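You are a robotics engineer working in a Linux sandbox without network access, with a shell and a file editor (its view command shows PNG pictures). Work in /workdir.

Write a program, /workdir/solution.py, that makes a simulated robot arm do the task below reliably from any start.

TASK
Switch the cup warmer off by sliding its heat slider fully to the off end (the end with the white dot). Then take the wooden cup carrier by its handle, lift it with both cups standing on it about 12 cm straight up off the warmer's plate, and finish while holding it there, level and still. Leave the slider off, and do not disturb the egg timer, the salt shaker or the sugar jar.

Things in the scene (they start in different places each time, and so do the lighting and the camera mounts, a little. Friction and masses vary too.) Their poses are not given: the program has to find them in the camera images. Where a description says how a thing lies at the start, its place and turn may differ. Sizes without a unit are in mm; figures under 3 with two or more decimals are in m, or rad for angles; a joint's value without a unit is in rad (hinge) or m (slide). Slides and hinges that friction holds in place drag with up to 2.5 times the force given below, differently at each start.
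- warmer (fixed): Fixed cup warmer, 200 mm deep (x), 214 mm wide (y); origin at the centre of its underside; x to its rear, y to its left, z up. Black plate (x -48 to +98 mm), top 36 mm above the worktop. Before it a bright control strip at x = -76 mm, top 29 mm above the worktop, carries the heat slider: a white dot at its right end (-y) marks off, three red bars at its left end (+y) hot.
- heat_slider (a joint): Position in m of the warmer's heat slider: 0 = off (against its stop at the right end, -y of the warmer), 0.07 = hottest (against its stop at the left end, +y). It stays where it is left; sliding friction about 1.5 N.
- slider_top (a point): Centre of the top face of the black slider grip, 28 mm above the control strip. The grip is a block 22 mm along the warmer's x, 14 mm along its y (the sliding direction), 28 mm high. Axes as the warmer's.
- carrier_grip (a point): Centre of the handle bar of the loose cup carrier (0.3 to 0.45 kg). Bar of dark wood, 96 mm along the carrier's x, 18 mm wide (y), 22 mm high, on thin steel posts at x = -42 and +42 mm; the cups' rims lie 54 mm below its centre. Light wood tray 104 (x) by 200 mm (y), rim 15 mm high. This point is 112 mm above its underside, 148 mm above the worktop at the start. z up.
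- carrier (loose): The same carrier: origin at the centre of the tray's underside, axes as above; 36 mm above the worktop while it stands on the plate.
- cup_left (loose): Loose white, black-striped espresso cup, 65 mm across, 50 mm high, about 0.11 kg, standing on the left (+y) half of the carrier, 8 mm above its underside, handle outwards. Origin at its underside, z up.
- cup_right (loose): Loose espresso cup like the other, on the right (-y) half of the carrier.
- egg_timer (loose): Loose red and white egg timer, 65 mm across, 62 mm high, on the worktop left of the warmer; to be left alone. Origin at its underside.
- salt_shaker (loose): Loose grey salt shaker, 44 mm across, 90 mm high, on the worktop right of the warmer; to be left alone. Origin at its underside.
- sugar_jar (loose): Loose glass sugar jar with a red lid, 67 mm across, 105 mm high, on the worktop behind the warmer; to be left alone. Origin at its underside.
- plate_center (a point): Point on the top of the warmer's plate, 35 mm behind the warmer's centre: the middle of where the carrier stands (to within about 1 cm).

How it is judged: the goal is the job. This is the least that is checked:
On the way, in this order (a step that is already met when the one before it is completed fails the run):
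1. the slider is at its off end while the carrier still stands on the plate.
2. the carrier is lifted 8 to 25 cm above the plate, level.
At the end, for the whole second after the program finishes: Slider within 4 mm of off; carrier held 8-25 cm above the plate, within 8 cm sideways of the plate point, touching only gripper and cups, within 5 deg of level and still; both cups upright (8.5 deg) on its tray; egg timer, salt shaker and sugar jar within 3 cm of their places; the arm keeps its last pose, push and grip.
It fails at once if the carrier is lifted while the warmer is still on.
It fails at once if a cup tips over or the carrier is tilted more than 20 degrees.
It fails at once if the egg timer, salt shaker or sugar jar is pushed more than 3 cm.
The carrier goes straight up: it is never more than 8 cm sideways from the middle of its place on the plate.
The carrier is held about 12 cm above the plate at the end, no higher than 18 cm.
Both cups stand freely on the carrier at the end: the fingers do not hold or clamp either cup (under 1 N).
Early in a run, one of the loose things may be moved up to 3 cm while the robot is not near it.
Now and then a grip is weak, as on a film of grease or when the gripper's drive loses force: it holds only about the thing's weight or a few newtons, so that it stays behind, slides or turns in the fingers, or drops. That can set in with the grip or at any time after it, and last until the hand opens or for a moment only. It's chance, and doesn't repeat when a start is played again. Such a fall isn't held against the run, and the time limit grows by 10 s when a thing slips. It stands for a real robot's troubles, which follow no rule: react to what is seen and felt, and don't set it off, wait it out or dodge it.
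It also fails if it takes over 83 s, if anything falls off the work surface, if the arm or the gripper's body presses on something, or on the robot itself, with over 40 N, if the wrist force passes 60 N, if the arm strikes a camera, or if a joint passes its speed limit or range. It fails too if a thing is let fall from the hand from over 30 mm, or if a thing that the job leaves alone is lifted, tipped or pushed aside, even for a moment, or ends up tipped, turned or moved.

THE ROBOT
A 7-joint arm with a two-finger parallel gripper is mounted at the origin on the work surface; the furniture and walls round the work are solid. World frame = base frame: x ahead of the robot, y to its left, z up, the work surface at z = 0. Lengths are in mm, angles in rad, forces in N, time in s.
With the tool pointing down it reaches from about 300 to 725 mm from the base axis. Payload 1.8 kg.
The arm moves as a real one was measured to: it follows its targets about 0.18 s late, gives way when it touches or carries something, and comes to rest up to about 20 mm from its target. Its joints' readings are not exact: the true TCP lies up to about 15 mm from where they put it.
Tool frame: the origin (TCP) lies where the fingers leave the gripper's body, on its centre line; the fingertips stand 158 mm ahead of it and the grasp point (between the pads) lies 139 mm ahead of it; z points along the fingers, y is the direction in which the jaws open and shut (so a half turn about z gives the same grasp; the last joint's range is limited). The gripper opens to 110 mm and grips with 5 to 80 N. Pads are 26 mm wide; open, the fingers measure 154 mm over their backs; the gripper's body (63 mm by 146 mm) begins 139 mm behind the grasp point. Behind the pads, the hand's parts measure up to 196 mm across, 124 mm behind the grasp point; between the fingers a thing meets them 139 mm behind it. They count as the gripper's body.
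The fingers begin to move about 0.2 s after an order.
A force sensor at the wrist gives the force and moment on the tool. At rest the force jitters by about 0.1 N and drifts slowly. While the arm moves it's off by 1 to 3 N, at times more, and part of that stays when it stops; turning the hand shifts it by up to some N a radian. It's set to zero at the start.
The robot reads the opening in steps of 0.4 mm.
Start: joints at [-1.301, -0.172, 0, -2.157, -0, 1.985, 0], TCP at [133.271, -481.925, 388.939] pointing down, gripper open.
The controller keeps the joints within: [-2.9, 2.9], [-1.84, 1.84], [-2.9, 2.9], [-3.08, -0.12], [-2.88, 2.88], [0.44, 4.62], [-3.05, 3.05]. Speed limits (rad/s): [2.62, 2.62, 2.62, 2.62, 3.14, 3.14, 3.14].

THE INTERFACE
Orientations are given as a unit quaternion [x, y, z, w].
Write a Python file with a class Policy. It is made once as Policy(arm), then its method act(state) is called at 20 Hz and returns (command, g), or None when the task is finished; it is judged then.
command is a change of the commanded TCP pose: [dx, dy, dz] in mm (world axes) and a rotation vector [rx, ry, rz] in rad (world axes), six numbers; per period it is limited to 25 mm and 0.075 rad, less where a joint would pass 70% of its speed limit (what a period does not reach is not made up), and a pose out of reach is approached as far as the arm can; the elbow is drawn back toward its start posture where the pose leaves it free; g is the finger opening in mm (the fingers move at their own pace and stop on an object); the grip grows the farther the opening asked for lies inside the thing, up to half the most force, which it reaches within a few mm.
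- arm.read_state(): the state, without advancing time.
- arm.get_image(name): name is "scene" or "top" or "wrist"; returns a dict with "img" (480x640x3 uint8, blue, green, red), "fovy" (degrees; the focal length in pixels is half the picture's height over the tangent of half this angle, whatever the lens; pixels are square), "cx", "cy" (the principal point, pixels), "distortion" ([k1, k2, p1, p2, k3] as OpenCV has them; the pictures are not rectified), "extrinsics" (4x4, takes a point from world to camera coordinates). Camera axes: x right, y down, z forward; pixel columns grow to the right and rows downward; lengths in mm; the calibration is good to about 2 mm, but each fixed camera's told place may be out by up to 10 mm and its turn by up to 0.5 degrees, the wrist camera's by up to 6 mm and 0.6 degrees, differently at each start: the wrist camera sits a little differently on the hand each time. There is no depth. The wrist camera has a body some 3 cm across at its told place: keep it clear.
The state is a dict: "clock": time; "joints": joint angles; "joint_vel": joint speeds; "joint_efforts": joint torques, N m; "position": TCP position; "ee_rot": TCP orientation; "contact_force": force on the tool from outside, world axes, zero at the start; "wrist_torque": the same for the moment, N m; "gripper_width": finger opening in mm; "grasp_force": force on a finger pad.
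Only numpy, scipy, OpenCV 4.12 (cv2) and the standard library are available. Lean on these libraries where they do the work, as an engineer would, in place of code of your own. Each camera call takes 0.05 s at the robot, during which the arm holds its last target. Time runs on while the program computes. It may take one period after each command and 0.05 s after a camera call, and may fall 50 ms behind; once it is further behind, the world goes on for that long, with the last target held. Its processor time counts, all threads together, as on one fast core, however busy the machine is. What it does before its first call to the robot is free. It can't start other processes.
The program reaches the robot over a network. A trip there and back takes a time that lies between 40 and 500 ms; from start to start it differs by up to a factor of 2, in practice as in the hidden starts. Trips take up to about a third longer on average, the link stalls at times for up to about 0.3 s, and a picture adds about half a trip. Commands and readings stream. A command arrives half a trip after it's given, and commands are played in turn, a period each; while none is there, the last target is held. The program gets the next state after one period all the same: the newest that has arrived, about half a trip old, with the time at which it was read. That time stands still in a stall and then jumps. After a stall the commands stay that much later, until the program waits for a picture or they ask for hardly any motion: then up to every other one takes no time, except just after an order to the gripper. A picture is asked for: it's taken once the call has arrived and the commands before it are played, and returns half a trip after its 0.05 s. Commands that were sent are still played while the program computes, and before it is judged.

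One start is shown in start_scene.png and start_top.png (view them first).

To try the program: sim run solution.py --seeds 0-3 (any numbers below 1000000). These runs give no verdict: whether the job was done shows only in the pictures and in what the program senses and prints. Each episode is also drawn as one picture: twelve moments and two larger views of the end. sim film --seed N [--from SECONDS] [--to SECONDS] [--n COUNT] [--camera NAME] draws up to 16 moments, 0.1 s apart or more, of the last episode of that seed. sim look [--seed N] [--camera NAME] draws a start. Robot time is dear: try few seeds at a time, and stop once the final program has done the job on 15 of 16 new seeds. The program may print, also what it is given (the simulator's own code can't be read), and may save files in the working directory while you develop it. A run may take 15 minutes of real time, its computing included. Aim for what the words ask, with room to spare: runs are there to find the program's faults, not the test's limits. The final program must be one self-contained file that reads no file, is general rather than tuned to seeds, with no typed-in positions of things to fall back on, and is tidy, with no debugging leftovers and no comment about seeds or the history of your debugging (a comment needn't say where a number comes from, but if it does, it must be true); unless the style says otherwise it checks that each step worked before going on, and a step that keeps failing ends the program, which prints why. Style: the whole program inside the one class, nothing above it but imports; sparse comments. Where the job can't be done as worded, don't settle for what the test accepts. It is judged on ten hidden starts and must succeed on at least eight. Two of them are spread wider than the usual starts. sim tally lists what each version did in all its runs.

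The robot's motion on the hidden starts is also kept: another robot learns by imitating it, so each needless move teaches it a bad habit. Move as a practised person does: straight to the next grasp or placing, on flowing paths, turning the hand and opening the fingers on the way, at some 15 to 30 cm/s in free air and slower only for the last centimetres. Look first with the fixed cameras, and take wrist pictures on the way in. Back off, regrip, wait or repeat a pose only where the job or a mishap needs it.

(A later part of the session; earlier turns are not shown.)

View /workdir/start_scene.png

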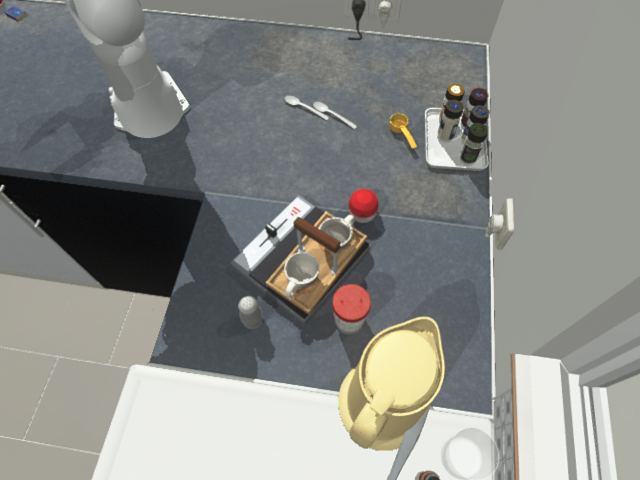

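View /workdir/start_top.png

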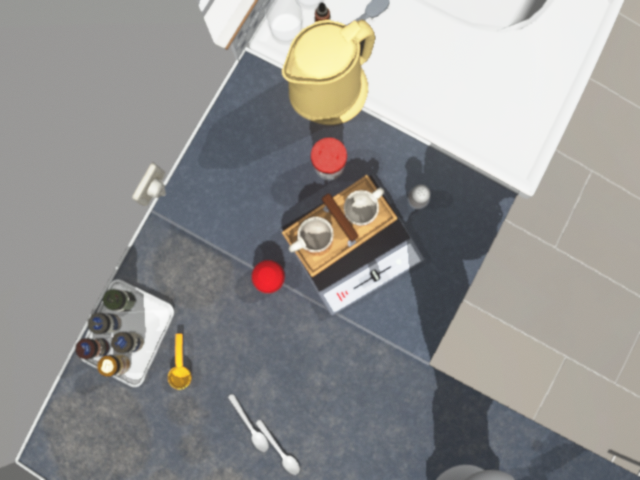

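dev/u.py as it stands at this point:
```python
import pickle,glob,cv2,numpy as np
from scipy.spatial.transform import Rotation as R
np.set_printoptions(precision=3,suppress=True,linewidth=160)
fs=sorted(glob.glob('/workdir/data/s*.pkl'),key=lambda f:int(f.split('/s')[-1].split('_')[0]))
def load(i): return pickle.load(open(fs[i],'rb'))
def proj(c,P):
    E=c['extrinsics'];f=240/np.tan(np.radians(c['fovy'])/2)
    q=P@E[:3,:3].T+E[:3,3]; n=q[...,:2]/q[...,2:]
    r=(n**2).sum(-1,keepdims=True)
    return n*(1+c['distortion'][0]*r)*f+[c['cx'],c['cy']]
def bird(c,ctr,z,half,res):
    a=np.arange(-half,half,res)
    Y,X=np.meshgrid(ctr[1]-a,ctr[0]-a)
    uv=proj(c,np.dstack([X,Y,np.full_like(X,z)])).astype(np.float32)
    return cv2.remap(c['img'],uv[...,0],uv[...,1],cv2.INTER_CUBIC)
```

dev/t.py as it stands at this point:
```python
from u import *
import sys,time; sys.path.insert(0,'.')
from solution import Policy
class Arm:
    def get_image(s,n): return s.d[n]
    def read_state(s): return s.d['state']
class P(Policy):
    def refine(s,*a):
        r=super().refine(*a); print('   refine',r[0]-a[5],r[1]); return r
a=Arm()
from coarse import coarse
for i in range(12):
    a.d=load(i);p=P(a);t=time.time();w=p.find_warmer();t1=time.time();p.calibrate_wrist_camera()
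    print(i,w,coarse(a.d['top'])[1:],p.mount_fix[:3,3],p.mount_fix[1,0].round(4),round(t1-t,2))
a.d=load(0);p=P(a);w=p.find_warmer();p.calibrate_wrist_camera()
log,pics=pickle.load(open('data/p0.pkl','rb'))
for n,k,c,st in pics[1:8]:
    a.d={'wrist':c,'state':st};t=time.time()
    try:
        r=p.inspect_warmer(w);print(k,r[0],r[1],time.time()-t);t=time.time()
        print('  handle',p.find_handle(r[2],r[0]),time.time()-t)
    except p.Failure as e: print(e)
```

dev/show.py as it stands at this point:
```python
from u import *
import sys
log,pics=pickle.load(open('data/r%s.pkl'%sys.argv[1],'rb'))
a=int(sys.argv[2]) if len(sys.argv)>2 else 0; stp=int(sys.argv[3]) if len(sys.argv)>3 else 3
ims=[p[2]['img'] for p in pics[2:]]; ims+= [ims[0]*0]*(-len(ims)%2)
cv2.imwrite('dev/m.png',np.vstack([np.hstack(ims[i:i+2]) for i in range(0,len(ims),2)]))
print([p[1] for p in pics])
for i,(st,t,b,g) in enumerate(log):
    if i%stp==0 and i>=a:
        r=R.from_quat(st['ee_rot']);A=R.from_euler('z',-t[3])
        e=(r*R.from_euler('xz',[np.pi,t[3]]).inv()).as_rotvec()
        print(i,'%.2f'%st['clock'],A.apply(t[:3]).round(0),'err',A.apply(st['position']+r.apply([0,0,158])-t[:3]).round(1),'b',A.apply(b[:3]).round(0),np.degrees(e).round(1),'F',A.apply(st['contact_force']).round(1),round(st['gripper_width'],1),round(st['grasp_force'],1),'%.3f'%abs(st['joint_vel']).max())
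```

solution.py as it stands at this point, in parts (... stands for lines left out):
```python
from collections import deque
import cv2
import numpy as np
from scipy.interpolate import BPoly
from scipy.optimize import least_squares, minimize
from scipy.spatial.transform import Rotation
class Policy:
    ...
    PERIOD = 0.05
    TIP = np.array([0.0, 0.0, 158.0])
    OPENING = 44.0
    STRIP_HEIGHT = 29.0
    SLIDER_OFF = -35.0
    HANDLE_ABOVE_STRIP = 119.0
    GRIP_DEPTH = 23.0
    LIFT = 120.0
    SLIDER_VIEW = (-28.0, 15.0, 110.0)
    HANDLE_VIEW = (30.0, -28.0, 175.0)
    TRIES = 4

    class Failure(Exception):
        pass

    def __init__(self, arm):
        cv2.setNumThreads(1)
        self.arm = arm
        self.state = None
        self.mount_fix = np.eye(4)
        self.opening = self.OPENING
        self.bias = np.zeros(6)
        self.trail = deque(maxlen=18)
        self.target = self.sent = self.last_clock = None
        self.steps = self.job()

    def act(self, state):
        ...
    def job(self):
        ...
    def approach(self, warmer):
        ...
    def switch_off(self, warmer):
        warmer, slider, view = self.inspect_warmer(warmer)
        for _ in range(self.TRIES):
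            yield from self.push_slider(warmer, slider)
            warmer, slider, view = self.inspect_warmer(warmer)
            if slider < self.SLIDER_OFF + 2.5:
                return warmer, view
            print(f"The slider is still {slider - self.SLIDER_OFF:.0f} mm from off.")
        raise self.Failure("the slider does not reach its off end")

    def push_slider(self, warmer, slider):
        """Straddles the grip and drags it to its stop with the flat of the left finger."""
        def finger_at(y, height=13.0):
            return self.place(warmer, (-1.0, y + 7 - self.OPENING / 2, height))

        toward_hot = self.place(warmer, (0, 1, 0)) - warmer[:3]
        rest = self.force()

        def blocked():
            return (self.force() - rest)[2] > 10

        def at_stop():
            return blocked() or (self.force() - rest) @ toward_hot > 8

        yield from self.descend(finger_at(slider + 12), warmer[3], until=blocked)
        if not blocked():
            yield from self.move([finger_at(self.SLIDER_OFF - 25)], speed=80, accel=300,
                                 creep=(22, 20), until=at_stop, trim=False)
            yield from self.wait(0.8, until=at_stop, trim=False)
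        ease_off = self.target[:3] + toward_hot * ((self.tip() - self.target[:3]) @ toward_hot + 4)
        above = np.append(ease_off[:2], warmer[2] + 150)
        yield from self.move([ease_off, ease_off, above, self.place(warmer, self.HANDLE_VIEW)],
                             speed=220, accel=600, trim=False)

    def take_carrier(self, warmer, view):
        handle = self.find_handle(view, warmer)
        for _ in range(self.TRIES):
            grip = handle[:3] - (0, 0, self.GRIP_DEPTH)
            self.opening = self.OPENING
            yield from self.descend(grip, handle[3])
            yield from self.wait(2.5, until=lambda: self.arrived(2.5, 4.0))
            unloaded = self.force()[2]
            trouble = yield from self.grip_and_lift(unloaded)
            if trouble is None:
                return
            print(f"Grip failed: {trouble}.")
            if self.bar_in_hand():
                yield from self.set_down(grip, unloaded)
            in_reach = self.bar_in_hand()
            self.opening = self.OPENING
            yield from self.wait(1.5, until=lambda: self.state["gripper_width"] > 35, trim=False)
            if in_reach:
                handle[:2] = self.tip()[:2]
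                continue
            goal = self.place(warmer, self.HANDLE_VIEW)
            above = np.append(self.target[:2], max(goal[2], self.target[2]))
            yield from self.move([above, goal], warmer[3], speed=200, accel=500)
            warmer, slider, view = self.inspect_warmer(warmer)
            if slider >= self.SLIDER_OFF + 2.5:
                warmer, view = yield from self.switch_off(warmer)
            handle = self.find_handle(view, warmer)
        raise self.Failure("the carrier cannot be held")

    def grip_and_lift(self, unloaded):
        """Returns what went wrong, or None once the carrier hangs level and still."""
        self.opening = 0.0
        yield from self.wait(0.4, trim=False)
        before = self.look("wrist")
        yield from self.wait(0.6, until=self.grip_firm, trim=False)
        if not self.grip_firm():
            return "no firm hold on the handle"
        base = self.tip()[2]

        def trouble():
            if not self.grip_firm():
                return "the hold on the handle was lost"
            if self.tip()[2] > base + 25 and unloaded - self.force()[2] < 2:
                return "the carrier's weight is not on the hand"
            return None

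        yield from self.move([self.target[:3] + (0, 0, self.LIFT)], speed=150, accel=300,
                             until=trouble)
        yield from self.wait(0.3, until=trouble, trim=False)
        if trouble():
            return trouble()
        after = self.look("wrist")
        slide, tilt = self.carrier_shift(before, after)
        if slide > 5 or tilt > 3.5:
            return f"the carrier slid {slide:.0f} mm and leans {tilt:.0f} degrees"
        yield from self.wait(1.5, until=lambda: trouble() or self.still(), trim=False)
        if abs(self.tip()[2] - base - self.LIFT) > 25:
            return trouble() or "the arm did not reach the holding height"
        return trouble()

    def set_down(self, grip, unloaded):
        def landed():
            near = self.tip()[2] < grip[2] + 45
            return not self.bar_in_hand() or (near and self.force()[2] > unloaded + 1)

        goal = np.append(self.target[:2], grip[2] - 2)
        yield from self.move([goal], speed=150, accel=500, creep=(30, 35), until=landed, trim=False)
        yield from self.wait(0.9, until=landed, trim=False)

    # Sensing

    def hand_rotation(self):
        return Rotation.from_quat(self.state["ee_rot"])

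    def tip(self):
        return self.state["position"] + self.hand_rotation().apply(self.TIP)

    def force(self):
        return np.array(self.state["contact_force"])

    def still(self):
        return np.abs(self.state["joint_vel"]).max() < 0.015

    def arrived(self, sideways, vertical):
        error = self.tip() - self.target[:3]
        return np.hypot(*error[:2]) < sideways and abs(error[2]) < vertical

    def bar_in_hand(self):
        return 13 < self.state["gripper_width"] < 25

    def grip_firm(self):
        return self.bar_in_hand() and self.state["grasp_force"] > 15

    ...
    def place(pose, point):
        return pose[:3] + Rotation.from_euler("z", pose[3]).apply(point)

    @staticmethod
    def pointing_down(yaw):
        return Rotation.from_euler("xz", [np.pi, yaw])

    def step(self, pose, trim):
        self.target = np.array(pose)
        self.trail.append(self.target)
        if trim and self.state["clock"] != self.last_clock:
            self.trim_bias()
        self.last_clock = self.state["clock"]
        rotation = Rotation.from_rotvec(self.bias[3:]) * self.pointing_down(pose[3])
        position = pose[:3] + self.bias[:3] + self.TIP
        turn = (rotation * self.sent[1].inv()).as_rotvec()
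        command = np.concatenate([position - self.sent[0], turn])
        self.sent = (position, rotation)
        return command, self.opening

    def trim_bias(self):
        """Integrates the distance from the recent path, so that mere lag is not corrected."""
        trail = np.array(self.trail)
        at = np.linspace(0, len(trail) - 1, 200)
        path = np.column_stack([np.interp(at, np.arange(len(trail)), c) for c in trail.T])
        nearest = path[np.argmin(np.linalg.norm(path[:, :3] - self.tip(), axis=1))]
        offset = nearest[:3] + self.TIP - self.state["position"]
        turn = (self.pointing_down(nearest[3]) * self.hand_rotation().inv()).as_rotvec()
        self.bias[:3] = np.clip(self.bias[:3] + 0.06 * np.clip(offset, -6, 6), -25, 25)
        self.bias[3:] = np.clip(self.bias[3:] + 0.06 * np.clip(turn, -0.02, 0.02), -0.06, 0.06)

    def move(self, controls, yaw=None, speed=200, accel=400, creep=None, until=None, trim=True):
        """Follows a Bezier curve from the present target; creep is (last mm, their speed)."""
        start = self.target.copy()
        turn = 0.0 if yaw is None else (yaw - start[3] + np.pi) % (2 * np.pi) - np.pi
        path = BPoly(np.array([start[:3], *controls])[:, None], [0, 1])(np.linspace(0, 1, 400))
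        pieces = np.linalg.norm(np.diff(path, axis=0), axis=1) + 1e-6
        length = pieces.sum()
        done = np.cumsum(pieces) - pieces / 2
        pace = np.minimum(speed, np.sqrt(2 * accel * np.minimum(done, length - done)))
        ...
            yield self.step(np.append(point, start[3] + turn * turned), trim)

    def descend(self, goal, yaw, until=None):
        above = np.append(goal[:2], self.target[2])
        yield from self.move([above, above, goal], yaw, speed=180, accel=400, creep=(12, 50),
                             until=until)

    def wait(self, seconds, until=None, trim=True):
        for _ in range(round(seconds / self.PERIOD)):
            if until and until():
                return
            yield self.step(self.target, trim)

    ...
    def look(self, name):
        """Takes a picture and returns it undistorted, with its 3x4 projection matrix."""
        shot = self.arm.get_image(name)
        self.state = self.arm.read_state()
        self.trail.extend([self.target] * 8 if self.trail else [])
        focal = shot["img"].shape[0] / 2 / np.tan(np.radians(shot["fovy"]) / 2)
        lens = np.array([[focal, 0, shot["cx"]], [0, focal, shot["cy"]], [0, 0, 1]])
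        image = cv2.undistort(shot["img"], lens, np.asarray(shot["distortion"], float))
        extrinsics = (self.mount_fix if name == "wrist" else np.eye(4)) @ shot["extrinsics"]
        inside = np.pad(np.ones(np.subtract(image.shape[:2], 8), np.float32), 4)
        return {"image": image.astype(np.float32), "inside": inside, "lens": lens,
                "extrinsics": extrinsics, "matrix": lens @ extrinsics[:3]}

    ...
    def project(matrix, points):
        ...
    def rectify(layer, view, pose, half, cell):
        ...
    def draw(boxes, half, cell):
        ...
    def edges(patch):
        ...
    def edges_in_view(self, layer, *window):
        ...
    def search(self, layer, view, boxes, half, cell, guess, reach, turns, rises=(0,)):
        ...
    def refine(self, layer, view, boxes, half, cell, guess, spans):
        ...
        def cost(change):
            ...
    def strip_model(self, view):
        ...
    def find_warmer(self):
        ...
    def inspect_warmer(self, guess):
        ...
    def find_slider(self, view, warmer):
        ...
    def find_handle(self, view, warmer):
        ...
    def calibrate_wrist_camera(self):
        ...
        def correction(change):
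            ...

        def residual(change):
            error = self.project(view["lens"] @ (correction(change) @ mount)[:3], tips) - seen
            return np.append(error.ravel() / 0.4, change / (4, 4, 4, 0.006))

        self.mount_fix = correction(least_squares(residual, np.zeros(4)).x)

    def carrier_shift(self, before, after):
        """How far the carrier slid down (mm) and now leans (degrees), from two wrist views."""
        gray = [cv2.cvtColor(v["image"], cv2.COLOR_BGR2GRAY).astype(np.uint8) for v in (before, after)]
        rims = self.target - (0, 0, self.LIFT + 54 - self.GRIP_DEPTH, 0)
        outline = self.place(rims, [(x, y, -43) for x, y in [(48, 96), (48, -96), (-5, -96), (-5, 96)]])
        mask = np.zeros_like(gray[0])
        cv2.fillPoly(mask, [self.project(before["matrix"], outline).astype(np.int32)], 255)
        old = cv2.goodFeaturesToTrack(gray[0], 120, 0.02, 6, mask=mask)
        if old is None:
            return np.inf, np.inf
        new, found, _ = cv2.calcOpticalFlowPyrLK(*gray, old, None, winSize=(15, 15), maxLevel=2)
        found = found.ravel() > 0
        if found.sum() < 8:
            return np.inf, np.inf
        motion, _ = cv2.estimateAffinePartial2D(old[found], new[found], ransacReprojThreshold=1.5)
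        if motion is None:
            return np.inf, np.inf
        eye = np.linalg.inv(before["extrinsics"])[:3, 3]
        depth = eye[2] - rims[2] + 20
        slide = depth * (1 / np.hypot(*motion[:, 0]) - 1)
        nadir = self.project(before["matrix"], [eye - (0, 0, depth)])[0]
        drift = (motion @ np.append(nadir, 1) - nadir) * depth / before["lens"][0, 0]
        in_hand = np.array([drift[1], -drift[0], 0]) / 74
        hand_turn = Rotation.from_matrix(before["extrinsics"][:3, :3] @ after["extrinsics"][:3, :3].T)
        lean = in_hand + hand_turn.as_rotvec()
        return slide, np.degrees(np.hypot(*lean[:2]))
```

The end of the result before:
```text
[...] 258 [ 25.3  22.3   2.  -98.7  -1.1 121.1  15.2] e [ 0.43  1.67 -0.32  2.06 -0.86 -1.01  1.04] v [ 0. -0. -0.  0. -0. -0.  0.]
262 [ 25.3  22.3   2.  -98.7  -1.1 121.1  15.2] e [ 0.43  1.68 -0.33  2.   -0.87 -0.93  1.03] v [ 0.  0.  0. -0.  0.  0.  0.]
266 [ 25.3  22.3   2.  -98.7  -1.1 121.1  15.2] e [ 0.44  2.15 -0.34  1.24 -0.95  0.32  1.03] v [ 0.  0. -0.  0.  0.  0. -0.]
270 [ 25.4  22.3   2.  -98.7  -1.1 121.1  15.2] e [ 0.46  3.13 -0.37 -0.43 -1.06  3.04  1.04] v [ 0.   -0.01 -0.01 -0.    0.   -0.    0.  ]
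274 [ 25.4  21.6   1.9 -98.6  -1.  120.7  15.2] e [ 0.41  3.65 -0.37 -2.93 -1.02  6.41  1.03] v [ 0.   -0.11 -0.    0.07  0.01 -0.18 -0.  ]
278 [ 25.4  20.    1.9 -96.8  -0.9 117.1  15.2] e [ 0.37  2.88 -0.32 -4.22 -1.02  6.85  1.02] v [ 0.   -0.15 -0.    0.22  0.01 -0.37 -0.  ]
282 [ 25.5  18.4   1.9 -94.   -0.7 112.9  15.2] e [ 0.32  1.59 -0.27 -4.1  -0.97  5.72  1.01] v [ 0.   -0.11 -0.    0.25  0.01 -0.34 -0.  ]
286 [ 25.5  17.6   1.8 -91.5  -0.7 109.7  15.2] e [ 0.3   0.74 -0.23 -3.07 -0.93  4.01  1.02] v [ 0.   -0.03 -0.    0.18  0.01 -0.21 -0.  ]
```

```bash
cd /workdir; python3 - <<'E'
s=open('solution.py').read()
def rep(a,b):
    global s
    assert s.count(a)==1,(s.count(a),a)
    s=s.replace(a,b)
def between(a,b,new):
    global s
    i=s.index(a);j=s.index(b,i);s=s[:i]+new+s[j:]
rep("    LIFT = 120.0\n","    LIFT = 120.0\n    SAG = 12.0\n")
rep('''        self.bias = np.zeros(6)
        self.trail = deque(maxlen=18)
        self.target = self.sent = self.last_clock = None''','''        self.bias = np.zeros(3)
        self.tilt = np.zeros(3)
        self.trail = deque(maxlen=22)
        self.target = self.sent = self.last_clock = self.level = None''')
between("        def blocked():","        ease_off =",'''        def blocked():
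            return (self.force() - rest)[2] > 7

        def at_stop():
            near = (self.tip() - finger_at(self.SLIDER_OFF)) @ toward_hot < 8
            return blocked() or (self.force() - rest) @ toward_hot > (5.5 if near else 12)

        yield from self.descend(finger_at(slider + 12), warmer[3], until=blocked)
        yield from self.move([finger_at(self.SLIDER_OFF - 50)], speed=90, accel=300, creep=(38, 30),
                             until=at_stop, trim=np.eye(3) - np.outer(toward_hot, toward_hot))
''')
between("    def take_carrier","    # Sensing",'''    def take_carrier(self, warmer, view):
        handle = self.find_handle(view, warmer)
        for attempt in range(1, self.TRIES + 1):
            grip = handle[:3] - (0, 0, self.GRIP_DEPTH)
            yield from self.descend(grip, handle[3])
            yield from self.wait(2.5, until=self.arrived, trim=True)
            unloaded = self.force()[2]
            trouble = yield from self.grip_and_lift(unloaded)
            if trouble is None:
                return
            print(f"Grip failed: {trouble}.")
            still_there = yield from self.let_go(grip, unloaded)
            if still_there:
                handle[:2] = self.tip()[:2]
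            elif attempt < self.TRIES:
                warmer, handle = yield from self.look_again(warmer)
        raise self.Failure("the carrier cannot be held")

    def grip_and_lift(self, unloaded):
        """Returns what went wrong, or None once the carrier hangs level and still."""
        self.opening = 0.0
        yield from self.wait(0.4)
        before = self.look("wrist")
        yield from self.wait(0.6, until=self.grip_firm)
        if not self.grip_firm():
            return "no firm hold on the handle"
        gripped = np.append(self.tip(), self.target[3])

        def trouble():
            if not self.grip_firm():
                return "the hold on the handle was lost"
            if self.tip()[2] > gripped[2] + 25 and unloaded - self.force()[2] < 2:
                return "the carrier's weight is not on the hand"
            return None

        # The carrier is level now, so this is the tilt that the hand has to keep.
        self.level = self.hand_rotation()
        self.tilt = (self.level * self.pointing_down(self.target[3]).inv()).as_rotvec()
        top = np.append(self.target[:2], gripped[2] + self.LIFT + self.SAG)
        yield from self.move([top], speed=150, accel=300, until=trouble)
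        yield from self.wait(0.3, until=trouble)
        yield from self.wait(2.0, until=lambda: trouble() or self.hand_lean() < 2, trim=True)
        if trouble():
            return trouble()
        slide, lean = self.carrier_shift(before, self.look("wrist"), gripped)
        if slide > 5 or lean > 3.5:
            return f"the carrier slid {slide:.0f} mm and leans {lean:.0f} degrees"
        yield from self.wait(1.5, until=lambda: trouble() or self.still())
        if abs(self.tip()[2] - gripped[2] - self.LIFT) > 25:
            return trouble() or "the arm did not reach the holding height"
        return trouble()

    def let_go(self, grip, unloaded):
        """Sets the carrier down if it is held, and opens; True if the bar is between the jaws."""
        def weightless():
            return self.force()[2] > unloaded - 1.5

        def landed():
            return not self.bar_in_hand() or (weightless() and self.tip()[2] < grip[2] + 35)

        if weightless() and self.target[2] > grip[2] + 10:
            yield from self.wait(0.7, until=lambda: not self.bar_in_hand())
        if self.bar_in_hand() and self.target[2] > grip[2] + 10:
            yield from self.move([np.append(self.target[:2], grip[2] - 5)], speed=150, accel=500,
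                                 creep=(35, 40), until=landed, trim=False)
            yield from self.wait(0.9, until=landed)
        still_there = self.bar_in_hand()
        self.level, self.opening = None, self.OPENING
        yield from self.wait(1.5, until=lambda: self.state["gripper_width"] > self.OPENING - 8)
        return still_there

    def look_again(self, warmer):
        goal = self.place(warmer, self.HANDLE_VIEW)
        above = np.append(self.target[:2], max(goal[2], self.target[2]))
        yield from self.move([above, goal], warmer[3], speed=200, accel=500)
        warmer, slider, view = self.inspect_warmer(warmer)
        if not self.is_off(slider):
            warmer, view = yield from self.switch_off(warmer)
        return warmer, self.find_handle(view, warmer)

''')
rep("if slider < self.SLIDER_OFF + 2.5:","if self.is_off(slider):")
between("    def arrived","    def bar_in_hand",'''    def hand_lean(self):
        return np.degrees(np.hypot(*(self.level * self.hand_rotation().inv()).as_rotvec()[:2]))

    def arrived(self):
        along, across, up = self.pointing_down(self.target[3]).inv().apply(self.tip() - self.target[:3])
        return abs(along) < 5 and abs(across) < 5 and abs(up) < 8

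    def is_off(self, slider):
        return slider < self.SLIDER_OFF + 2.5

''')
between("    def step(","    def move(",'''    def step(self, pose, trim):
        """Returns the command for a pose; trim (a flag or a 3x3 projection) enables feedback."""
        self.target = np.array(pose)
        self.trail.append(self.target[:3])
        if np.any(trim) and self.state["clock"] != self.last_clock:
            self.bias = np.clip(self.bias + 0.05 * np.dot(trim, self.path_error()), -25, 25)
            if self.level is not None:
                lean = (self.level * self.hand_rotation().inv()).as_rotvec()
                self.tilt = np.clip(self.tilt + 0.05 * lean, -0.1, 0.1)
        if self.level is None:
            self.tilt = self.tilt * 0.9
        self.last_clock = self.state["clock"]
        rotation = Rotation.from_rotvec(self.tilt) * self.pointing_down(pose[3])
        position = pose[:3] + self.bias + self.TIP
        turn = (rotation * self.sent[1].inv()).as_rotvec()
        command = np.concatenate([position - self.sent[0], turn])
        self.sent = (position, rotation)
        return command, self.opening

    def path_error(self):
        """From the fingertips to the nearest point of the recent path, so lag does not count."""
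        trail = np.array(self.trail)
        at = np.linspace(0, len(trail) - 1, 200)
        path = np.column_stack([np.interp(at, np.arange(len(trail)), c) for c in trail.T])
        errors = path - self.tip()
        return np.clip(errors[np.argmin(np.linalg.norm(errors, axis=1))], -8, 8)

''')
rep("def wait(self, seconds, until=None, trim=True)","def wait(self, seconds, until=None, trim=False)")
rep("self.trail.extend([self.target] * 8 if self.trail else [])","self.trail.extend(list(self.trail)[-1:] * 8)")
rep("def carrier_shift(self, before, after):","def carrier_shift(self, before, after, gripped):")
rep("rims = self.target - (0, 0, self.LIFT + 54 - self.GRIP_DEPTH, 0)","rims = gripped - (0, 0, 54 - self.GRIP_DEPTH, 0)")
rep("np.array([drift[1], -drift[0], 0])","np.array([-drift[1], drift[0], 0])")
open('solution.py','w').write(s)
E
sed -i 's/r\[0\].round(2)/[round(float(x),2) for x in r[0]]/; s/print(.shift.,r)/print("shift",np.round(r,1),"hand lean",round(s.hand_lean(),1),"rise",round(s.tip()[2]-a[2][2]))/' dev/wrap.txt
cat solution.py dev/wrap.txt > dev/logged.py; sim run dev/logged.py --seeds 1-4; python3 dev/show.py 2 60
```

```text
seed 1: ran (14.99 s, 0.26 s of it while the program computed)
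  peaks (forces smoothed over 0.04 s; joint_speed as a share of its limit): {'wrist_N': 9.48, 'joint_speed': 0.24}
  printed:
    0 fit [353.35, 248.8, 29.0, 0.62] 0.84
    66 fit [366.86, 231.15, 25.64, 0.62] 0.81
    slider 2.3898335367057655
    141 fit [365.24, 230.08, 20.35, 0.61] 0.71
    slider -35.28471508751677
    141 fit [456.21, 297.32, 139.35, 0.59] 0.8
    shift [-1.3  1.5] hand lean 0.6 rise 115
    Done: the slider is off and the carrier is held above the plate.
    log 1 end [459.2 297.1 233.8] [ 0.1  6.2 -6.4]
seed 2: ran (17.03 s, 0.25 s of it while the program computed)
  peaks (forces smoothed over 0.04 s; joint_speed as a share of its limit): {'wrist_N': 10.84, 'joint_speed': 0.21}
  printed:
    0 fit [449.06, 211.8, 29.0, 0.19] 0.8
    64 fit [448.36, 203.64, 24.2, 0.19] 0.8
    slider 0.27310935539168923
    142 fit [447.47, 202.34, 21.05, 0.18] 0.67
    slider -34.92770544024029
    142 fit [558.9, 230.37, 140.05, 0.06] 0.81
    shift [-0.1  0.6] hand lean 0.7 rise 118
    Done: the slider is off and the carrier is held above the plate.
    log 4 end [563.6 230.  237.2] [-0.5  1.9 -5.3]
seed 3: ran (16.94 s, 0.31 s of it while the program computed)
  peaks (forces smoothed over 0.04 s; joint_speed as a share of its limit): {'wrist_N': 12.65, 'joint_speed': 0.23}
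  printed:
    0 fit [380.11, 212.05, 29.0, 0.44] 0.8
    63 fit [386.92, 215.32, 24.06, 0.43] 0.73
    slider -3.1319780004466224
    142 fit [385.41, 215.11, 19.93, 0.42] 0.68
    slider -35.56765738318779
    142 fit [482.15, 261.35, 138.93, 0.33] 0.81
    shift [-1.   0.8] hand lean 0.5 rise 117
    Done: the slider is off and the carrier is held above the plate.
    log 3 end [485.8 261.2 236.4] [-1.6 -0.3 -6.4]
seed 4: ran (15.73 s, 0.3 s of it while the program computed)
  peaks (forces smoothed over 0.04 s; joint_speed as a share of its limit): {'wrist_N': 8.67, 'joint_speed': 0.25}
  printed:
    0 fit [480.88, 255.84, 29.0, 0.18] 0.82
    68 fit [497.64, 246.35, 24.94, 0.18] 0.81
    slider 10.261256031007711
    146 fit [496.06, 245.95, 20.34, 0.17] 0.67
    slider -35.16112756601435
    146 fit [609.27, 268.07, 139.34, 0.08] 0.82
    shift [-0.1  0.4] hand lean 0.7 rise 117
    Done: the slider is off and the carrier is held above the plate.
    log 2 end [613.9 267.8 235.4] [ 3.6 -0.8 -5.6]
seed 1 drawn, picture: /workdir/pics/film_18_1.png
seed 2 drawn, picture: /workdir/pics/film_18_2.png
seed 3 drawn, picture: /workdir/pics/film_18_3.png
seed 4 drawn, picture: /workdir/pics/film_18_4.png
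4 run
[0, 0, 68, 146, 188, 222]
60 3.92 [486. 141. 151.] err [ -48.  -139.    29.6] b [ 2.  3. -1.] [-0.5 -0.1 -3.2] F [ 3.2 -1.7 -0.6] 43.8 0.0 0.373
63 4.08 [490. 166. 143.] err [ -37.6 -122.4   29.8] b [ 3.  3. -1.] [ 0.  -0.2 -1. ] F [ 3.2 -0.6 -1.3] 43.8 0.0 0.483
66 4.22 [491. 178. 139.] err [-26.8 -95.3  25.8] b [ 4.  2. -1.] [-0.1 -0.2  0.1] F [ 4.4 -1.6 -0.2] 43.8 0.0 0.649
69 4.97 [493. 179. 139.] err [-4.5  4.1 -4.1] b [ 5.  2. -1.] [0.3 0.7 0.7] F [ 3.5 -1.3 -0.2] 43.8 0.0 0.031
72 5.12 [503. 174. 139.] err [-13.4   7.9  -3.4] b [ 5.  1. -1.] [0.3 0.7 0.6] F [ 3.6 -1.1 -0.2] 43.8 0.0 0.004
75 5.28 [521. 166. 135.] err [-30.8  16.3   0.6] b [ 5.  1. -0.] [0.3 0.6 0.7] F [ 3.5 -1.1 -0.1] 43.8 0.0 0.001
78 5.42 [531. 162. 112.] err [-40.4  20.6  23.9] b [5. 1. 0.] [0.3 0.6 0.7] F [ 3.1 -0.8 -0.3] 43.8 0.0 0.126
81 5.58 [532. 161.  85.] err [-37.   17.9  52.4] b [5. 1. 1.] [0.2 0.2 0.7] F [ 3.3 -0.8 -0.1] 43.8 0.0 0.219
84 5.72 [532. 161.  63.] err [-24.5  10.7  75.8] b [5. 1. 1.] [ 0.1 -0.3  0.5] F [ 3.2 -1.4  1.5] 43.8 0.0 0.252
87 5.88 [532. 162.  51.] err [-9.5  0.7 81.5] b [5. 1. 1.] [-0.  -0.4  0.2] F [ 3.5 -2.2  1.5] 43.8 0.0 0.358
90 6.03 [532. 162.  43.] err [-0.6 -3.5 65.1] b [5. 2. 1.] [ 0.2 -0.2  0.3] F [ 3.8 -2.3  0.4] 43.8 0.0 0.424
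93 6.17 [532. 162.  38.] err [ 2.8 -1.3 41.9] b [5. 2. 1.] [0.4 0.4 0.6] F [ 4.1 -1.  -1.3] 43.8 0.0 0.380
96 6.33 [532. 158.  38.] err [ 3.1  5.8 19.5] b [5. 2. 1.] [0.5 0.8 0.7] F [ 3.  -1.3 -1.2] 43.8 0.0 0.230
99 6.47 [532. 147.  38.] err [ 3.  18.   7.8] b [4. 2. 1.] [0.5 1.  0.7] F [ 3.4 -1.7 -1. ] 43.8 0.0 0.146
102 6.62 [532. 134.  38.] err [ 3.4 31.9  2.9] b [4. 2. 1.] [0.5 0.9 0.7] F [ 3.6 -1.3 -0.1] 43.8 0.0 0.128
105 6.78 [532. 121.  38.] err [ 3.5 43.8  1. ] b [3. 2. 1.] [0.3 0.8 0.7] F [ 3.4 -0.9 -0.3] 43.8 0.0 0.114
108 6.92 [532. 107.  38.] err [ 4.7 51.3 -0.5] b [2. 2. 1.] [0.1 0.7 0.2] F [ 4.  -0.3  0.6] 43.8 0.0 0.126
111 7.08 [532.  96.  38.] err [ 6.2 51.5 -2.7] b [2. 2. 1.] [-0.1  0.7 -0.4] F [1.7 1.1 2.4] 43.8 1.5 0.124
114 7.22 [532.  90.  38.] err [ 6.3 47.9 -2.9] b [1. 2. 1.] [-0.1  0.7 -0.3] F [2.2 1.8 1.2] 43.8 1.5 0.165
117 7.38 [532.  86.  38.] err [ 6.3 40.2 -2.8] b [-0.  2.  2.] [-0.1  0.7 -0.3] F [2.3 1.5 1. ] 43.8 1.5 0.196
120 7.53 [532.  81.  38.] err [ 6.3 31.3 -2.8] b [-1.  2.  2.] [-0.2  0.6 -0.3] F [3.2 1.3 1.1] 43.8 1.5 0.171
123 7.67 [532.  84.  38.] err [ 6.1 22.9 -2.8] b [-2.  2.  2.] [ 0.1  0.5 -0.4] F [ 4.1  3.7 -0.4] 44.2 2.4 0.079
126 7.83 [532.  99.  43.] err [ 6.1  7.6 -7.6] b [-2.  2.  2.] [ 0.4  0.4 -0.4] F [ 4.3  5.4 -0.9] 44.2 3.4 0.052
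129 7.97 [534. 108.  70.] err [  5.   -1.4 -35. ] b [-2.  2.  2.] [ 0.7  0.4 -0.4] F [ 4.5  7.4 -1.3] 44.2 4.2 0.063
132 8.12 [536. 111. 103.] err [  2.5  -4.7 -67.6] b [-2.  2.  2.] [ 0.8  0.3 -0.4] F [ 4.8  6.1 -1.3] 44.2 3.8 0.060
135 8.28 [540. 114. 135.] err [ -1.5  -6.5 -99.5] b [-2.  2.  2.] [ 0.7  0.2 -0.2] F [ 4.  -0.2 -1.4] 43.8 0.4 0.094
138 8.43 [547. 118. 167.] err [  -7.4   -8.  -123.4] b [-2.  2.  2.] [ 0.6 -0.2  0.2] F [ 2.3 -1.1 -1.9] 43.8 0.0 0.259
141 8.57 [556. 122. 190.] err [ -16.5  -10.3 -120.7] b [-2.  2.  2.] [ 0.1 -0.2  0.7] F [ 1.8 -1.4 -2. ] 43.8 0.0 0.549
144 8.72 [563. 126. 199.] err [-19.9 -12.  -91.8] b [-2.  2.  2.] [-0.2 -0.6  0.8] F [ 3.8 -0.6  0.1] 43.8 0.0 0.594
147 9.52 [566. 128. 200.] err [-1.3 -2.   0.6] b [-2.  2.  2.] [-0.2 -1.4  1.2] F [ 3.8 -1.6  0.2] 43.8 0.0 0.040
150 9.67 [575. 136. 200.] err [-11.7  -5.9  -1.3] b [-2.  3.  2.] [-0.2 -1.3  1.7] F [ 3.9 -1.4  0.2] 43.8 0.0 0.013
153 9.82 [591. 151. 200.] err [-29.5 -12.9  -1.1] b [-2.  3.  2.] [-0.2 -1.3  2.4] F [ 3.9 -1.6  0.1] 43.8 0.0 0.005
156 9.97 [612. 170. 198.] err [-52.4 -22.6   1.5] b [-2.  3.  3.] [-0.2 -1.3  3.4] F [ 3.3 -1.9  0.1] 43.8 0.0 0.035
159 10.12 [630. 190. 186.] err [-68.5 -29.8  14.8] b [-2.  3.  3.] [-0.1 -1.4  4.1] F [ 2.7 -1.4 -0.2] 43.8 0.0 0.192
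162 10.27 [633. 203. 161.] err [-63.9 -27.4  41.4] b [-2.  3.  2.] [ 0.1 -1.5  4.4] F [ 2.9 -1.1 -0.3] 43.8 0.0 0.415
165 10.42 [631. 212. 140.] err [-46.8 -18.1  62.7] b [-2.  3.  2.] [ 0.4 -1.5  4.3] F [ 2.7 -0.6 -0.1] 43.8 0.0 0.621
168 10.57 [630. 216. 129.] err [-24.8  -6.2  69.9] b [-2.  2.  1.] [ 0.9 -1.5  3.6] F [ 4.1 -1.2  1.2] 43.8 0.0 0.553
171 10.72 [629. 217. 121.] err [-12.3   0.9  57.5] b [-1.  2.  2.] [ 0.8 -0.5  2.7] F [ 4.2 -1.8  0.3] 43.8 0.0 0.421
174 10.87 [629. 217. 116.] err [-8.9  2.4 34.9] b [-0.  1.  2.] [0.5 0.4 1.8] F [ 3.1 -0.9 -0.7] 43.8 0.0 0.281
177 11.02 [629. 217. 116.] err [-5.9  2.9 15.4] b [1. 1. 2.] [0.4 0.8 1.2] F [ 3.7 -0.7 -0.3] 43.8 0.0 0.153
180 11.17 [629. 217. 116.] err [-3.9  2.5  6.8] b [1. 0. 2.] [0.3 0.8 1. ] F [ 3.4 -1.1 -0. ] 43.8 0.0 0.061
183 11.32 [629. 217. 116.] err [-2.3  1.9  3.7] b [1. 0. 2.] [0.3 0.7 0.9] F [ 3.1 -0.9 -0.3] 43.8 0.0 0.031
186 11.47 [629. 217. 116.] err [-1.6  1.   2.5] b [1. 0. 2.] [0.2 0.6 0.9] F [ 3.5 -1.   0.1] 43.8 0.0 0.024
189 12.12 [629. 217. 118.] err [-1.  -0.6  0.4] b [2. 1. 2.] [-0.1  0.5  0.8] F [ 2.  -1.4  3.5] 15.9 39.9 0.002
192 12.27 [629. 217. 126.] err [-1.  -0.6 -7.7] b [2. 1. 2.] [-0.1  0.5  0.8] F [ 2.  -1.4  3.5] 15.9 39.9 0.001
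195 12.42 [629. 217. 141.] err [ -1.   -0.6 -22.3] b [2. 1. 2.] [-0.1  0.5  0.8] F [ 2.  -1.4  3.5] 15.9 39.9 0.002
198 12.57 [629. 217. 162.] err [ -1.   -0.6 -42.9] b [2. 1. 2.] [-0.1  0.5  0.8] F [ 1.9 -1.6  3. ] 15.9 39.9 0.001
201 12.72 [629. 217. 183.] err [ -0.8  -0.5 -64.7] b [2. 1. 2.] [-0.1  0.5  0.8] F [ 2.4 -1.3 -1.9] 15.9 39.9 0.010
204 12.87 [629. 217. 205.] err [ -0.   -0.3 -85.4] b [2. 1. 2.] [-0.1  0.4  0.8] F [ 3.4 -0.7 -6.7] 15.9 39.9 0.068
207 13.02 [629. 217. 226.] err [  1.6   0.4 -96.5] b [2. 1. 2.] [-0.2  0.5  0.9] F [ 3.5 -0.4 -6.4] 15.9 39.9 0.284
210 13.17 [629. 217. 241.] err [  3.8   0.8 -90.8] b [2. 1. 2.] [-0.3  0.5  0.9] F [ 4.3 -1.2 -6.7] 15.9 39.9 0.355
213 13.32 [629. 217. 249.] err [  4.9   0.6 -73.6] b [1. 1. 2.] [-0.3  0.4  0.8] F [ 2.6 -0.4 -4.6] 15.9 39.9 0.360
216 13.47 [629. 217. 251.] err [  4.7   0.1 -51.8] b [0. 1. 2.] [-0.4  0.3  0.8] F [ 3.6 -1.3 -4.9] 15.9 39.9 0.332
219 13.62 [629. 217. 251.] err [  4.5  -0.2 -32.7] b [0. 1. 2.] [-0.5  0.2  0.8] F [ 2.9 -0.2 -5.4] 15.9 39.9 0.238
```

View /workdir/pics/film_18_3.png

```bash
cd /workdir; python3 dev/show.py 3 90 | head -22; cat > dev/mont.py <<'E'
from u import *
import sys
rows=[]
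for k in sys.argv[1:]:
    log,pics=pickle.load(open('data/r%s.pkl'%k,'rb'))
    ims=[cv2.resize(p[2]['img'],(480,360),interpolation=cv2.INTER_AREA) for p in pics[2:4]+pics[-2:]]
    cv2.putText(ims[0],k,(5,30),0,1,(0,255,0),2);rows.append(np.hstack(ims))
cv2.imwrite('dev/m.png',np.vstack(rows))
E
python3 dev/mont.py 1 2 3 4
```

View /workdir/dev/m.png

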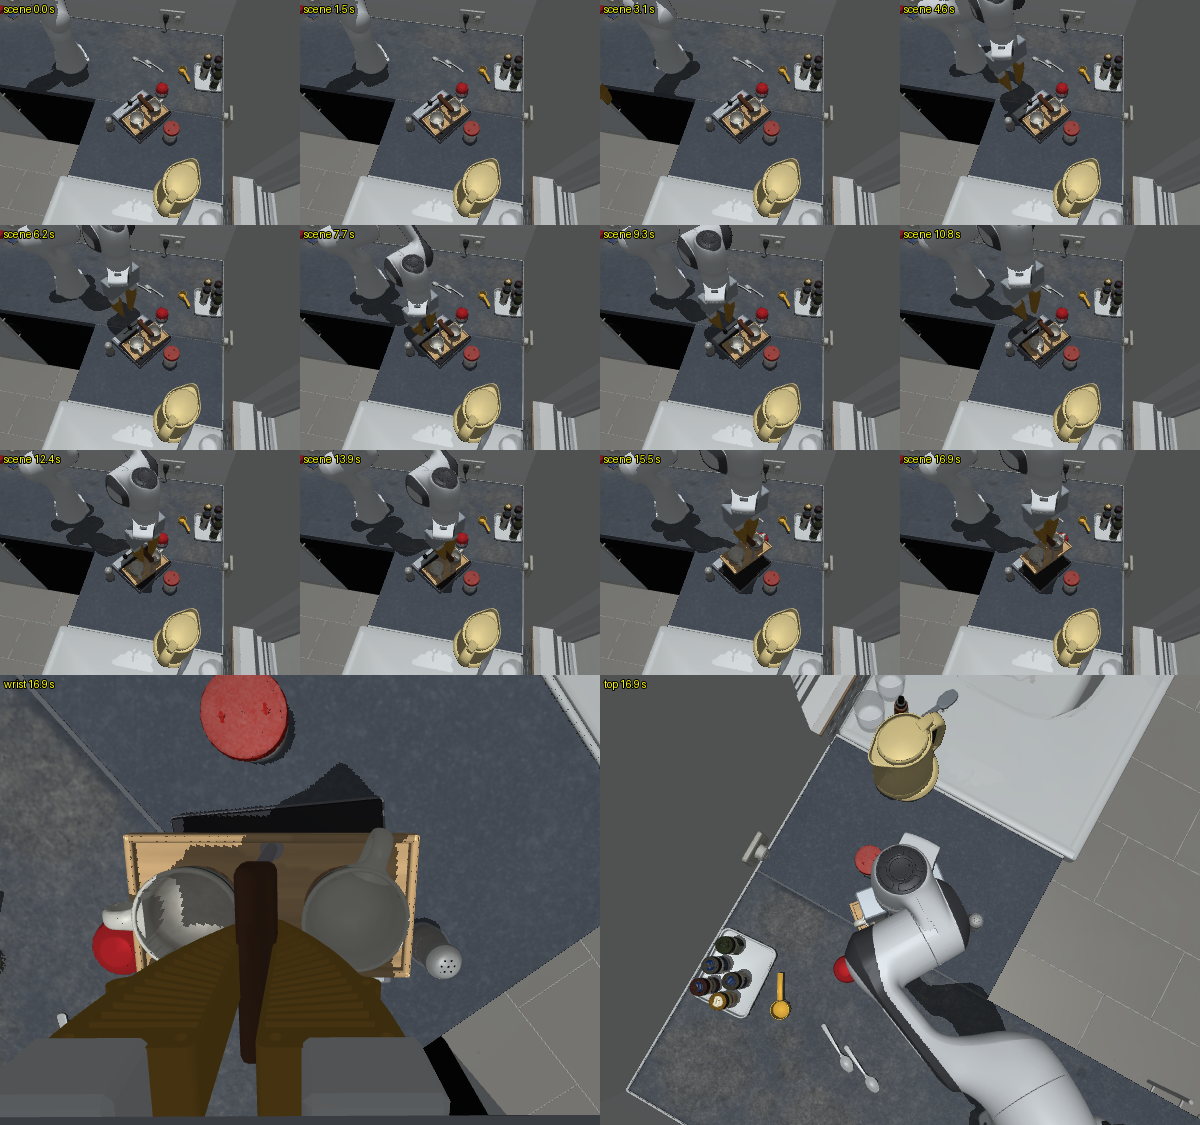

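```text
[0, 0, 63, 142, 187, 221]
90 6.61 [440.  27.  37.] err [ 2.7  1.8 47.8] b [4. 2. 1.] [ 0.4 -0.   0.8] F [-0.6  0.3  0.5] 43.8 0.0 0.490
93 6.76 [440.  19.  37.] err [ 2.8 12.2 24.9] b [4. 2. 1.] [0.5 0.6 0.7] F [-0.6  0.8 -0.9] 43.8 0.0 0.332
96 6.91 [440.   5.  37.] err [ 2.4 26.7 11.6] b [4. 2. 1.] [0.5 1.  0.7] F [-1.4  0.3 -0.9] 43.8 0.0 0.163
99 7.06 [440.  -8.  37.] err [ 3.1 40.4  5.5] b [3. 2. 1.] [0.5 1.  0.7] F [-1.5  0.1 -0.3] 43.8 0.0 0.128
102 7.20 [440. -21.  37.] err [ 3.1 53.   2.8] b [3. 2. 1.] [0.5 1.  0.7] F [-1.6  0.6 -0.5] 43.8 0.0 0.137
105 7.36 [440. -28.  37.] err [ 3.  55.6  2.4] b [2. 2. 1.] [0.4 1.  0.3] F [-1.8  0.9 -0.5] 43.8 0.0 0.178
108 7.51 [440. -32.  37.] err [ 3.3 49.5  2.3] b [2. 2. 1.] [ 0.3  0.9 -0.5] F [-1.5  3.  -0.2] 43.8 1.7 0.196
111 7.66 [440. -37.  37.] err [ 3.2 44.5  2.2] b [1. 2. 1.] [ 0.4  0.9 -0.7] F [-2.8  3.9  0.8] 44.2 1.7 0.180
114 7.81 [440. -41.  37.] err [ 3.1 37.8  2.2] b [1. 2. 0.] [ 0.4  1.  -0.8] F [-2.7  2.9  0.7] 44.2 1.7 0.186
117 7.96 [440. -43.  37.] err [ 3.  29.3  2.3] b [0. 2. 0.] [ 0.5  1.  -0.9] F [-1.4 12.1  0.1] 44.2 7.5 0.113
120 8.11 [440. -32.  38.] err [ 3.  18.3  1.6] b [0. 2. 0.] [ 0.6  1.  -0.7] F [-1.3  8.9  0.7] 44.2 4.6 0.080
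123 8.26 [441. -16.  54.] err [  2.7   2.4 -14.4] b [0. 2. 0.] [ 0.7  1.  -0.6] F [-1.2 10.5 -0. ] 44.2 5.0 0.072
126 8.41 [443. -11.  85.] err [  0.9  -3.2 -45.6] b [0. 2. 0.] [ 0.7  1.  -0.4] F [-1. 12. -0.] 44.2 5.9 0.067
129 8.56 [446.  -8. 116.] err [ -2.1  -6.2 -77.1] b [0. 2. 0.] [ 0.7  1.  -0.3] F [-0.9 11.8 -0. ] 44.2 5.7 0.056
132 8.71 [451.  -5. 148.] err [  -6.9   -8.5 -108.5] b [0. 2. 0.] [ 0.7  1.  -0.2] F [-1.1  5.1  0.2] 44.2 2.3 0.040
135 8.85 [458.  -0. 177.] err [ -13.8  -11.7 -136.5] b [0. 2. 0.] [ 0.8  0.8 -0. ] F [-1.9  0.4 -1.6] 43.8 0.0 0.073
138 9.01 [467.   4. 194.] err [ -20.6  -13.5 -139.2] b [0. 2. 0.] [0.6 0.5 0.5] F [-1.3 -0.4 -2.3] 43.8 0.0 0.499
141 9.15 [471.   7. 199.] err [ -22.3  -13.5 -114.6] b [0. 2. 0.] [0.3 0.4 0.9] F [-0.8 -0.1 -1. ] 43.8 0.0 0.656
144 10.15 [476.  11. 199.] err [-2.1 -0.3 -3.3] b [0. 2. 0.] [ 0.6 -0.9  1.1] F [-1.7  0.4 -0.5] 43.8 0.0 0.014
147 10.30 [489.  21. 199.] err [-15.   -5.7  -3.7] b [0. 2. 1.] [ 0.6 -0.9  1.7] F [-1.8  0.2 -0.3] 43.8 0.0 0.002
150 10.45 [509.  39. 198.] err [-35.4 -14.9  -2.8] b [0. 1. 2.] [ 0.6 -0.9  2.7] F [-1.9  0.3 -0.4] 43.8 0.0 0.002
```

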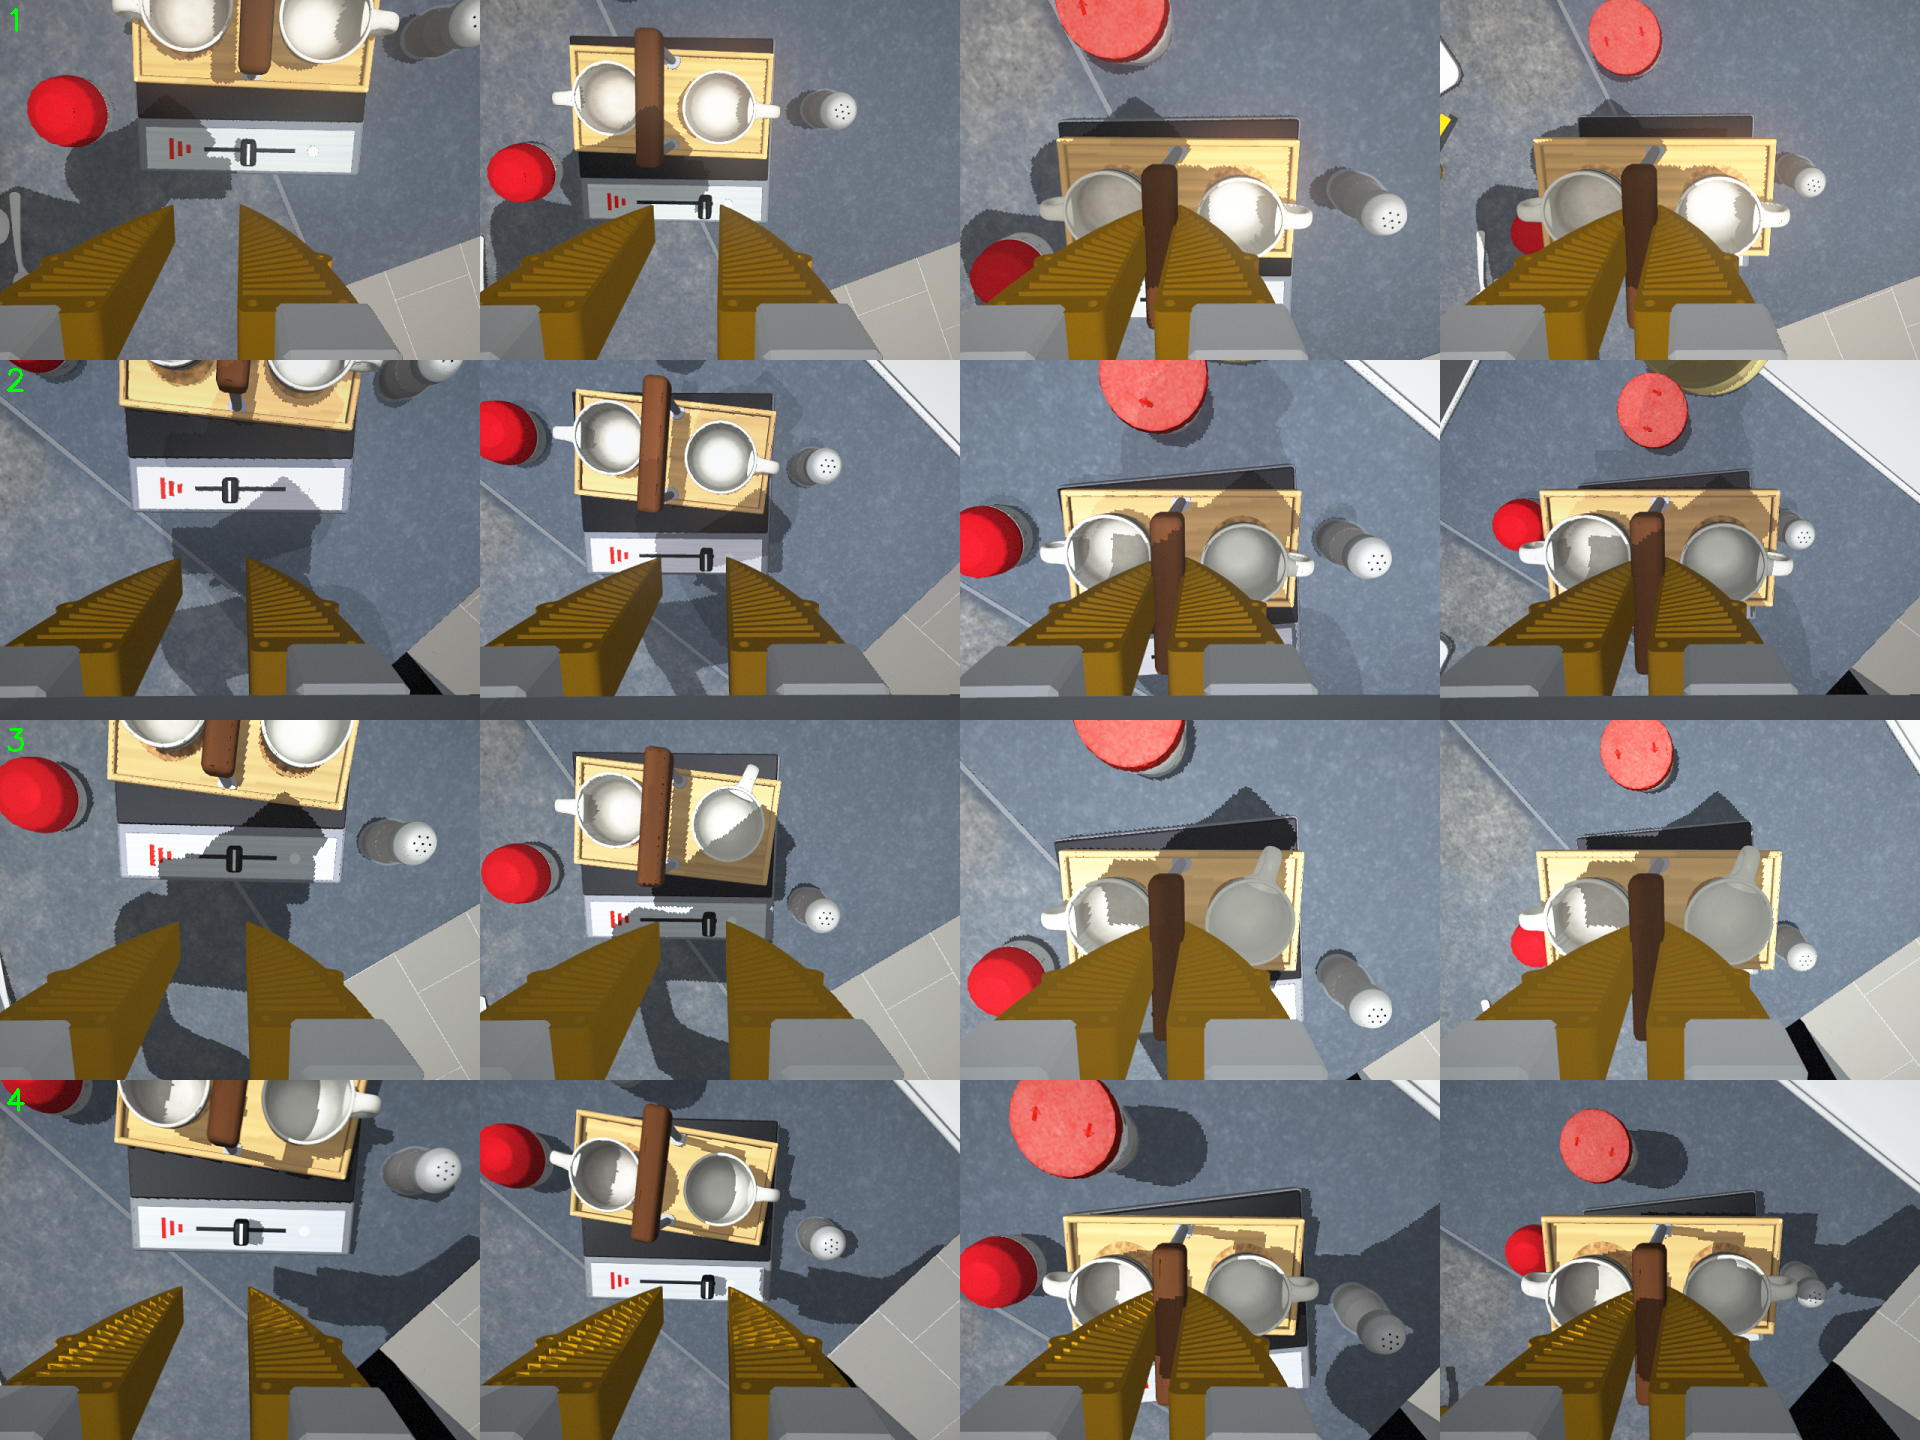

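```bash
cd /workdir; cat > dev/off.py <<'E'
from u import *
import sys; sys.path.insert(0,'.')
from solution import Policy
class Arm:
    def get_image(s,n): return s.c
    def read_state(s): return s.st
def setup(k):
    log,pics=pickle.load(open('data/r%s.pkl'%k,'rb'))
    a=Arm();p=Policy(a)
    def use(i): a.c,a.st=pics[i][2:4]
    use(0);w=p.find_warmer();use(1);p.calibrate_wrist_camera()
    return p,use,w,log,pics
E
cat > dev/t.py <<'E'
from off import *
def width(p,v,layer,pose,xs,half,sg=1):
    im=p.rectify(layer,v,pose,(60,120),.25); pr=im[:,240+4*xs[0]:240+4*xs[1]].mean(1); g=np.gradient(cv2.GaussianBlur(pr[:,None],(0,0),2)[:,0]);y=(np.arange(len(g))-480)*.25
    a=y[np.argmax(g*(abs(y+half)<4.5))];b=y[np.argmin(g*(abs(y-half)<4.5))]
    d=np.linalg.inv(v['extrinsics'])[2,3]-pose[2]
    return b-a, round(pose[2]+d*(1-2*half/(b-a)),1)
for k in range(5):
    p,use,w,log,pics=setup(k);print(k,p.mount_fix[:3,3])
    for i in (2,3):
        use(i);w,s,v=p.inspect_warmer(w);print('  z',w[2].round(1),'strip',width(p,v,v['image'][...,1],w,(5,17),100))
    h=p.find_handle(v,w);t=h-(0,0,97,0)
    o=lambda v:v['image'][...,2]-v['image'][...,0]
    z,sz=width(p,v,o(v),t,(-45,-25),100);print('  tray view2',z,sz-22)
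    use(4);v=p.look('wrist');t[2]=51;t[3]=log[pics[4][1]][1][3];z,sz=width(p,v,o(v),t,(28,45),100);print('  tray grasp',z,sz-22,p.tip())
E
python3 dev/t.py
```

```text
0 [-0.054  3.939 -2.083]
  z 25.4 strip (np.float64(200.0), np.float64(25.4))
  z 21.6 strip (np.float64(201.0), np.float64(23.6))
  tray view2 204.5 29.700000000000003
  tray grasp 201.75 31.5 [584.789 298.16  118.468]
1 [-5.305  3.051 -1.391]
  z 25.6 strip (np.float64(199.5), np.float64(24.8))
  z 20.4 strip (np.float64(200.75), np.float64(21.8))
  tray view2 197.75 16.200000000000003
  tray grasp 200.75 30.1 [457.468 298.244 118.449]
2 [-1.322 -1.909  2.776]
  z 24.9 strip (np.float64(200.0), np.float64(24.9))
  z 20.3 strip (np.float64(200.75), np.float64(21.8))
  tray view2 198.25 17.0
  tray grasp 201.5 31.200000000000003 [608.301 267.37  118.611]
3 [-1.458  0.56  -3.759]
  z 24.1 strip (np.float64(200.25), np.float64(24.5))
  z 19.9 strip (np.float64(201.5), np.float64(22.8))
  tray view2 204.25 27.6
  tray grasp 201.5 31.1 [482.847 261.329 119.167]
4 [0.253 4.63  1.028]
  z 24.2 strip (np.float64(200.5), np.float64(25.0))
  z 21.1 strip (np.float64(196.25), np.float64(13.5))
  tray view2 203.5 27.5
  tray grasp 201.5 31.200000000000003 [559.107 229.578 119.497]
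```

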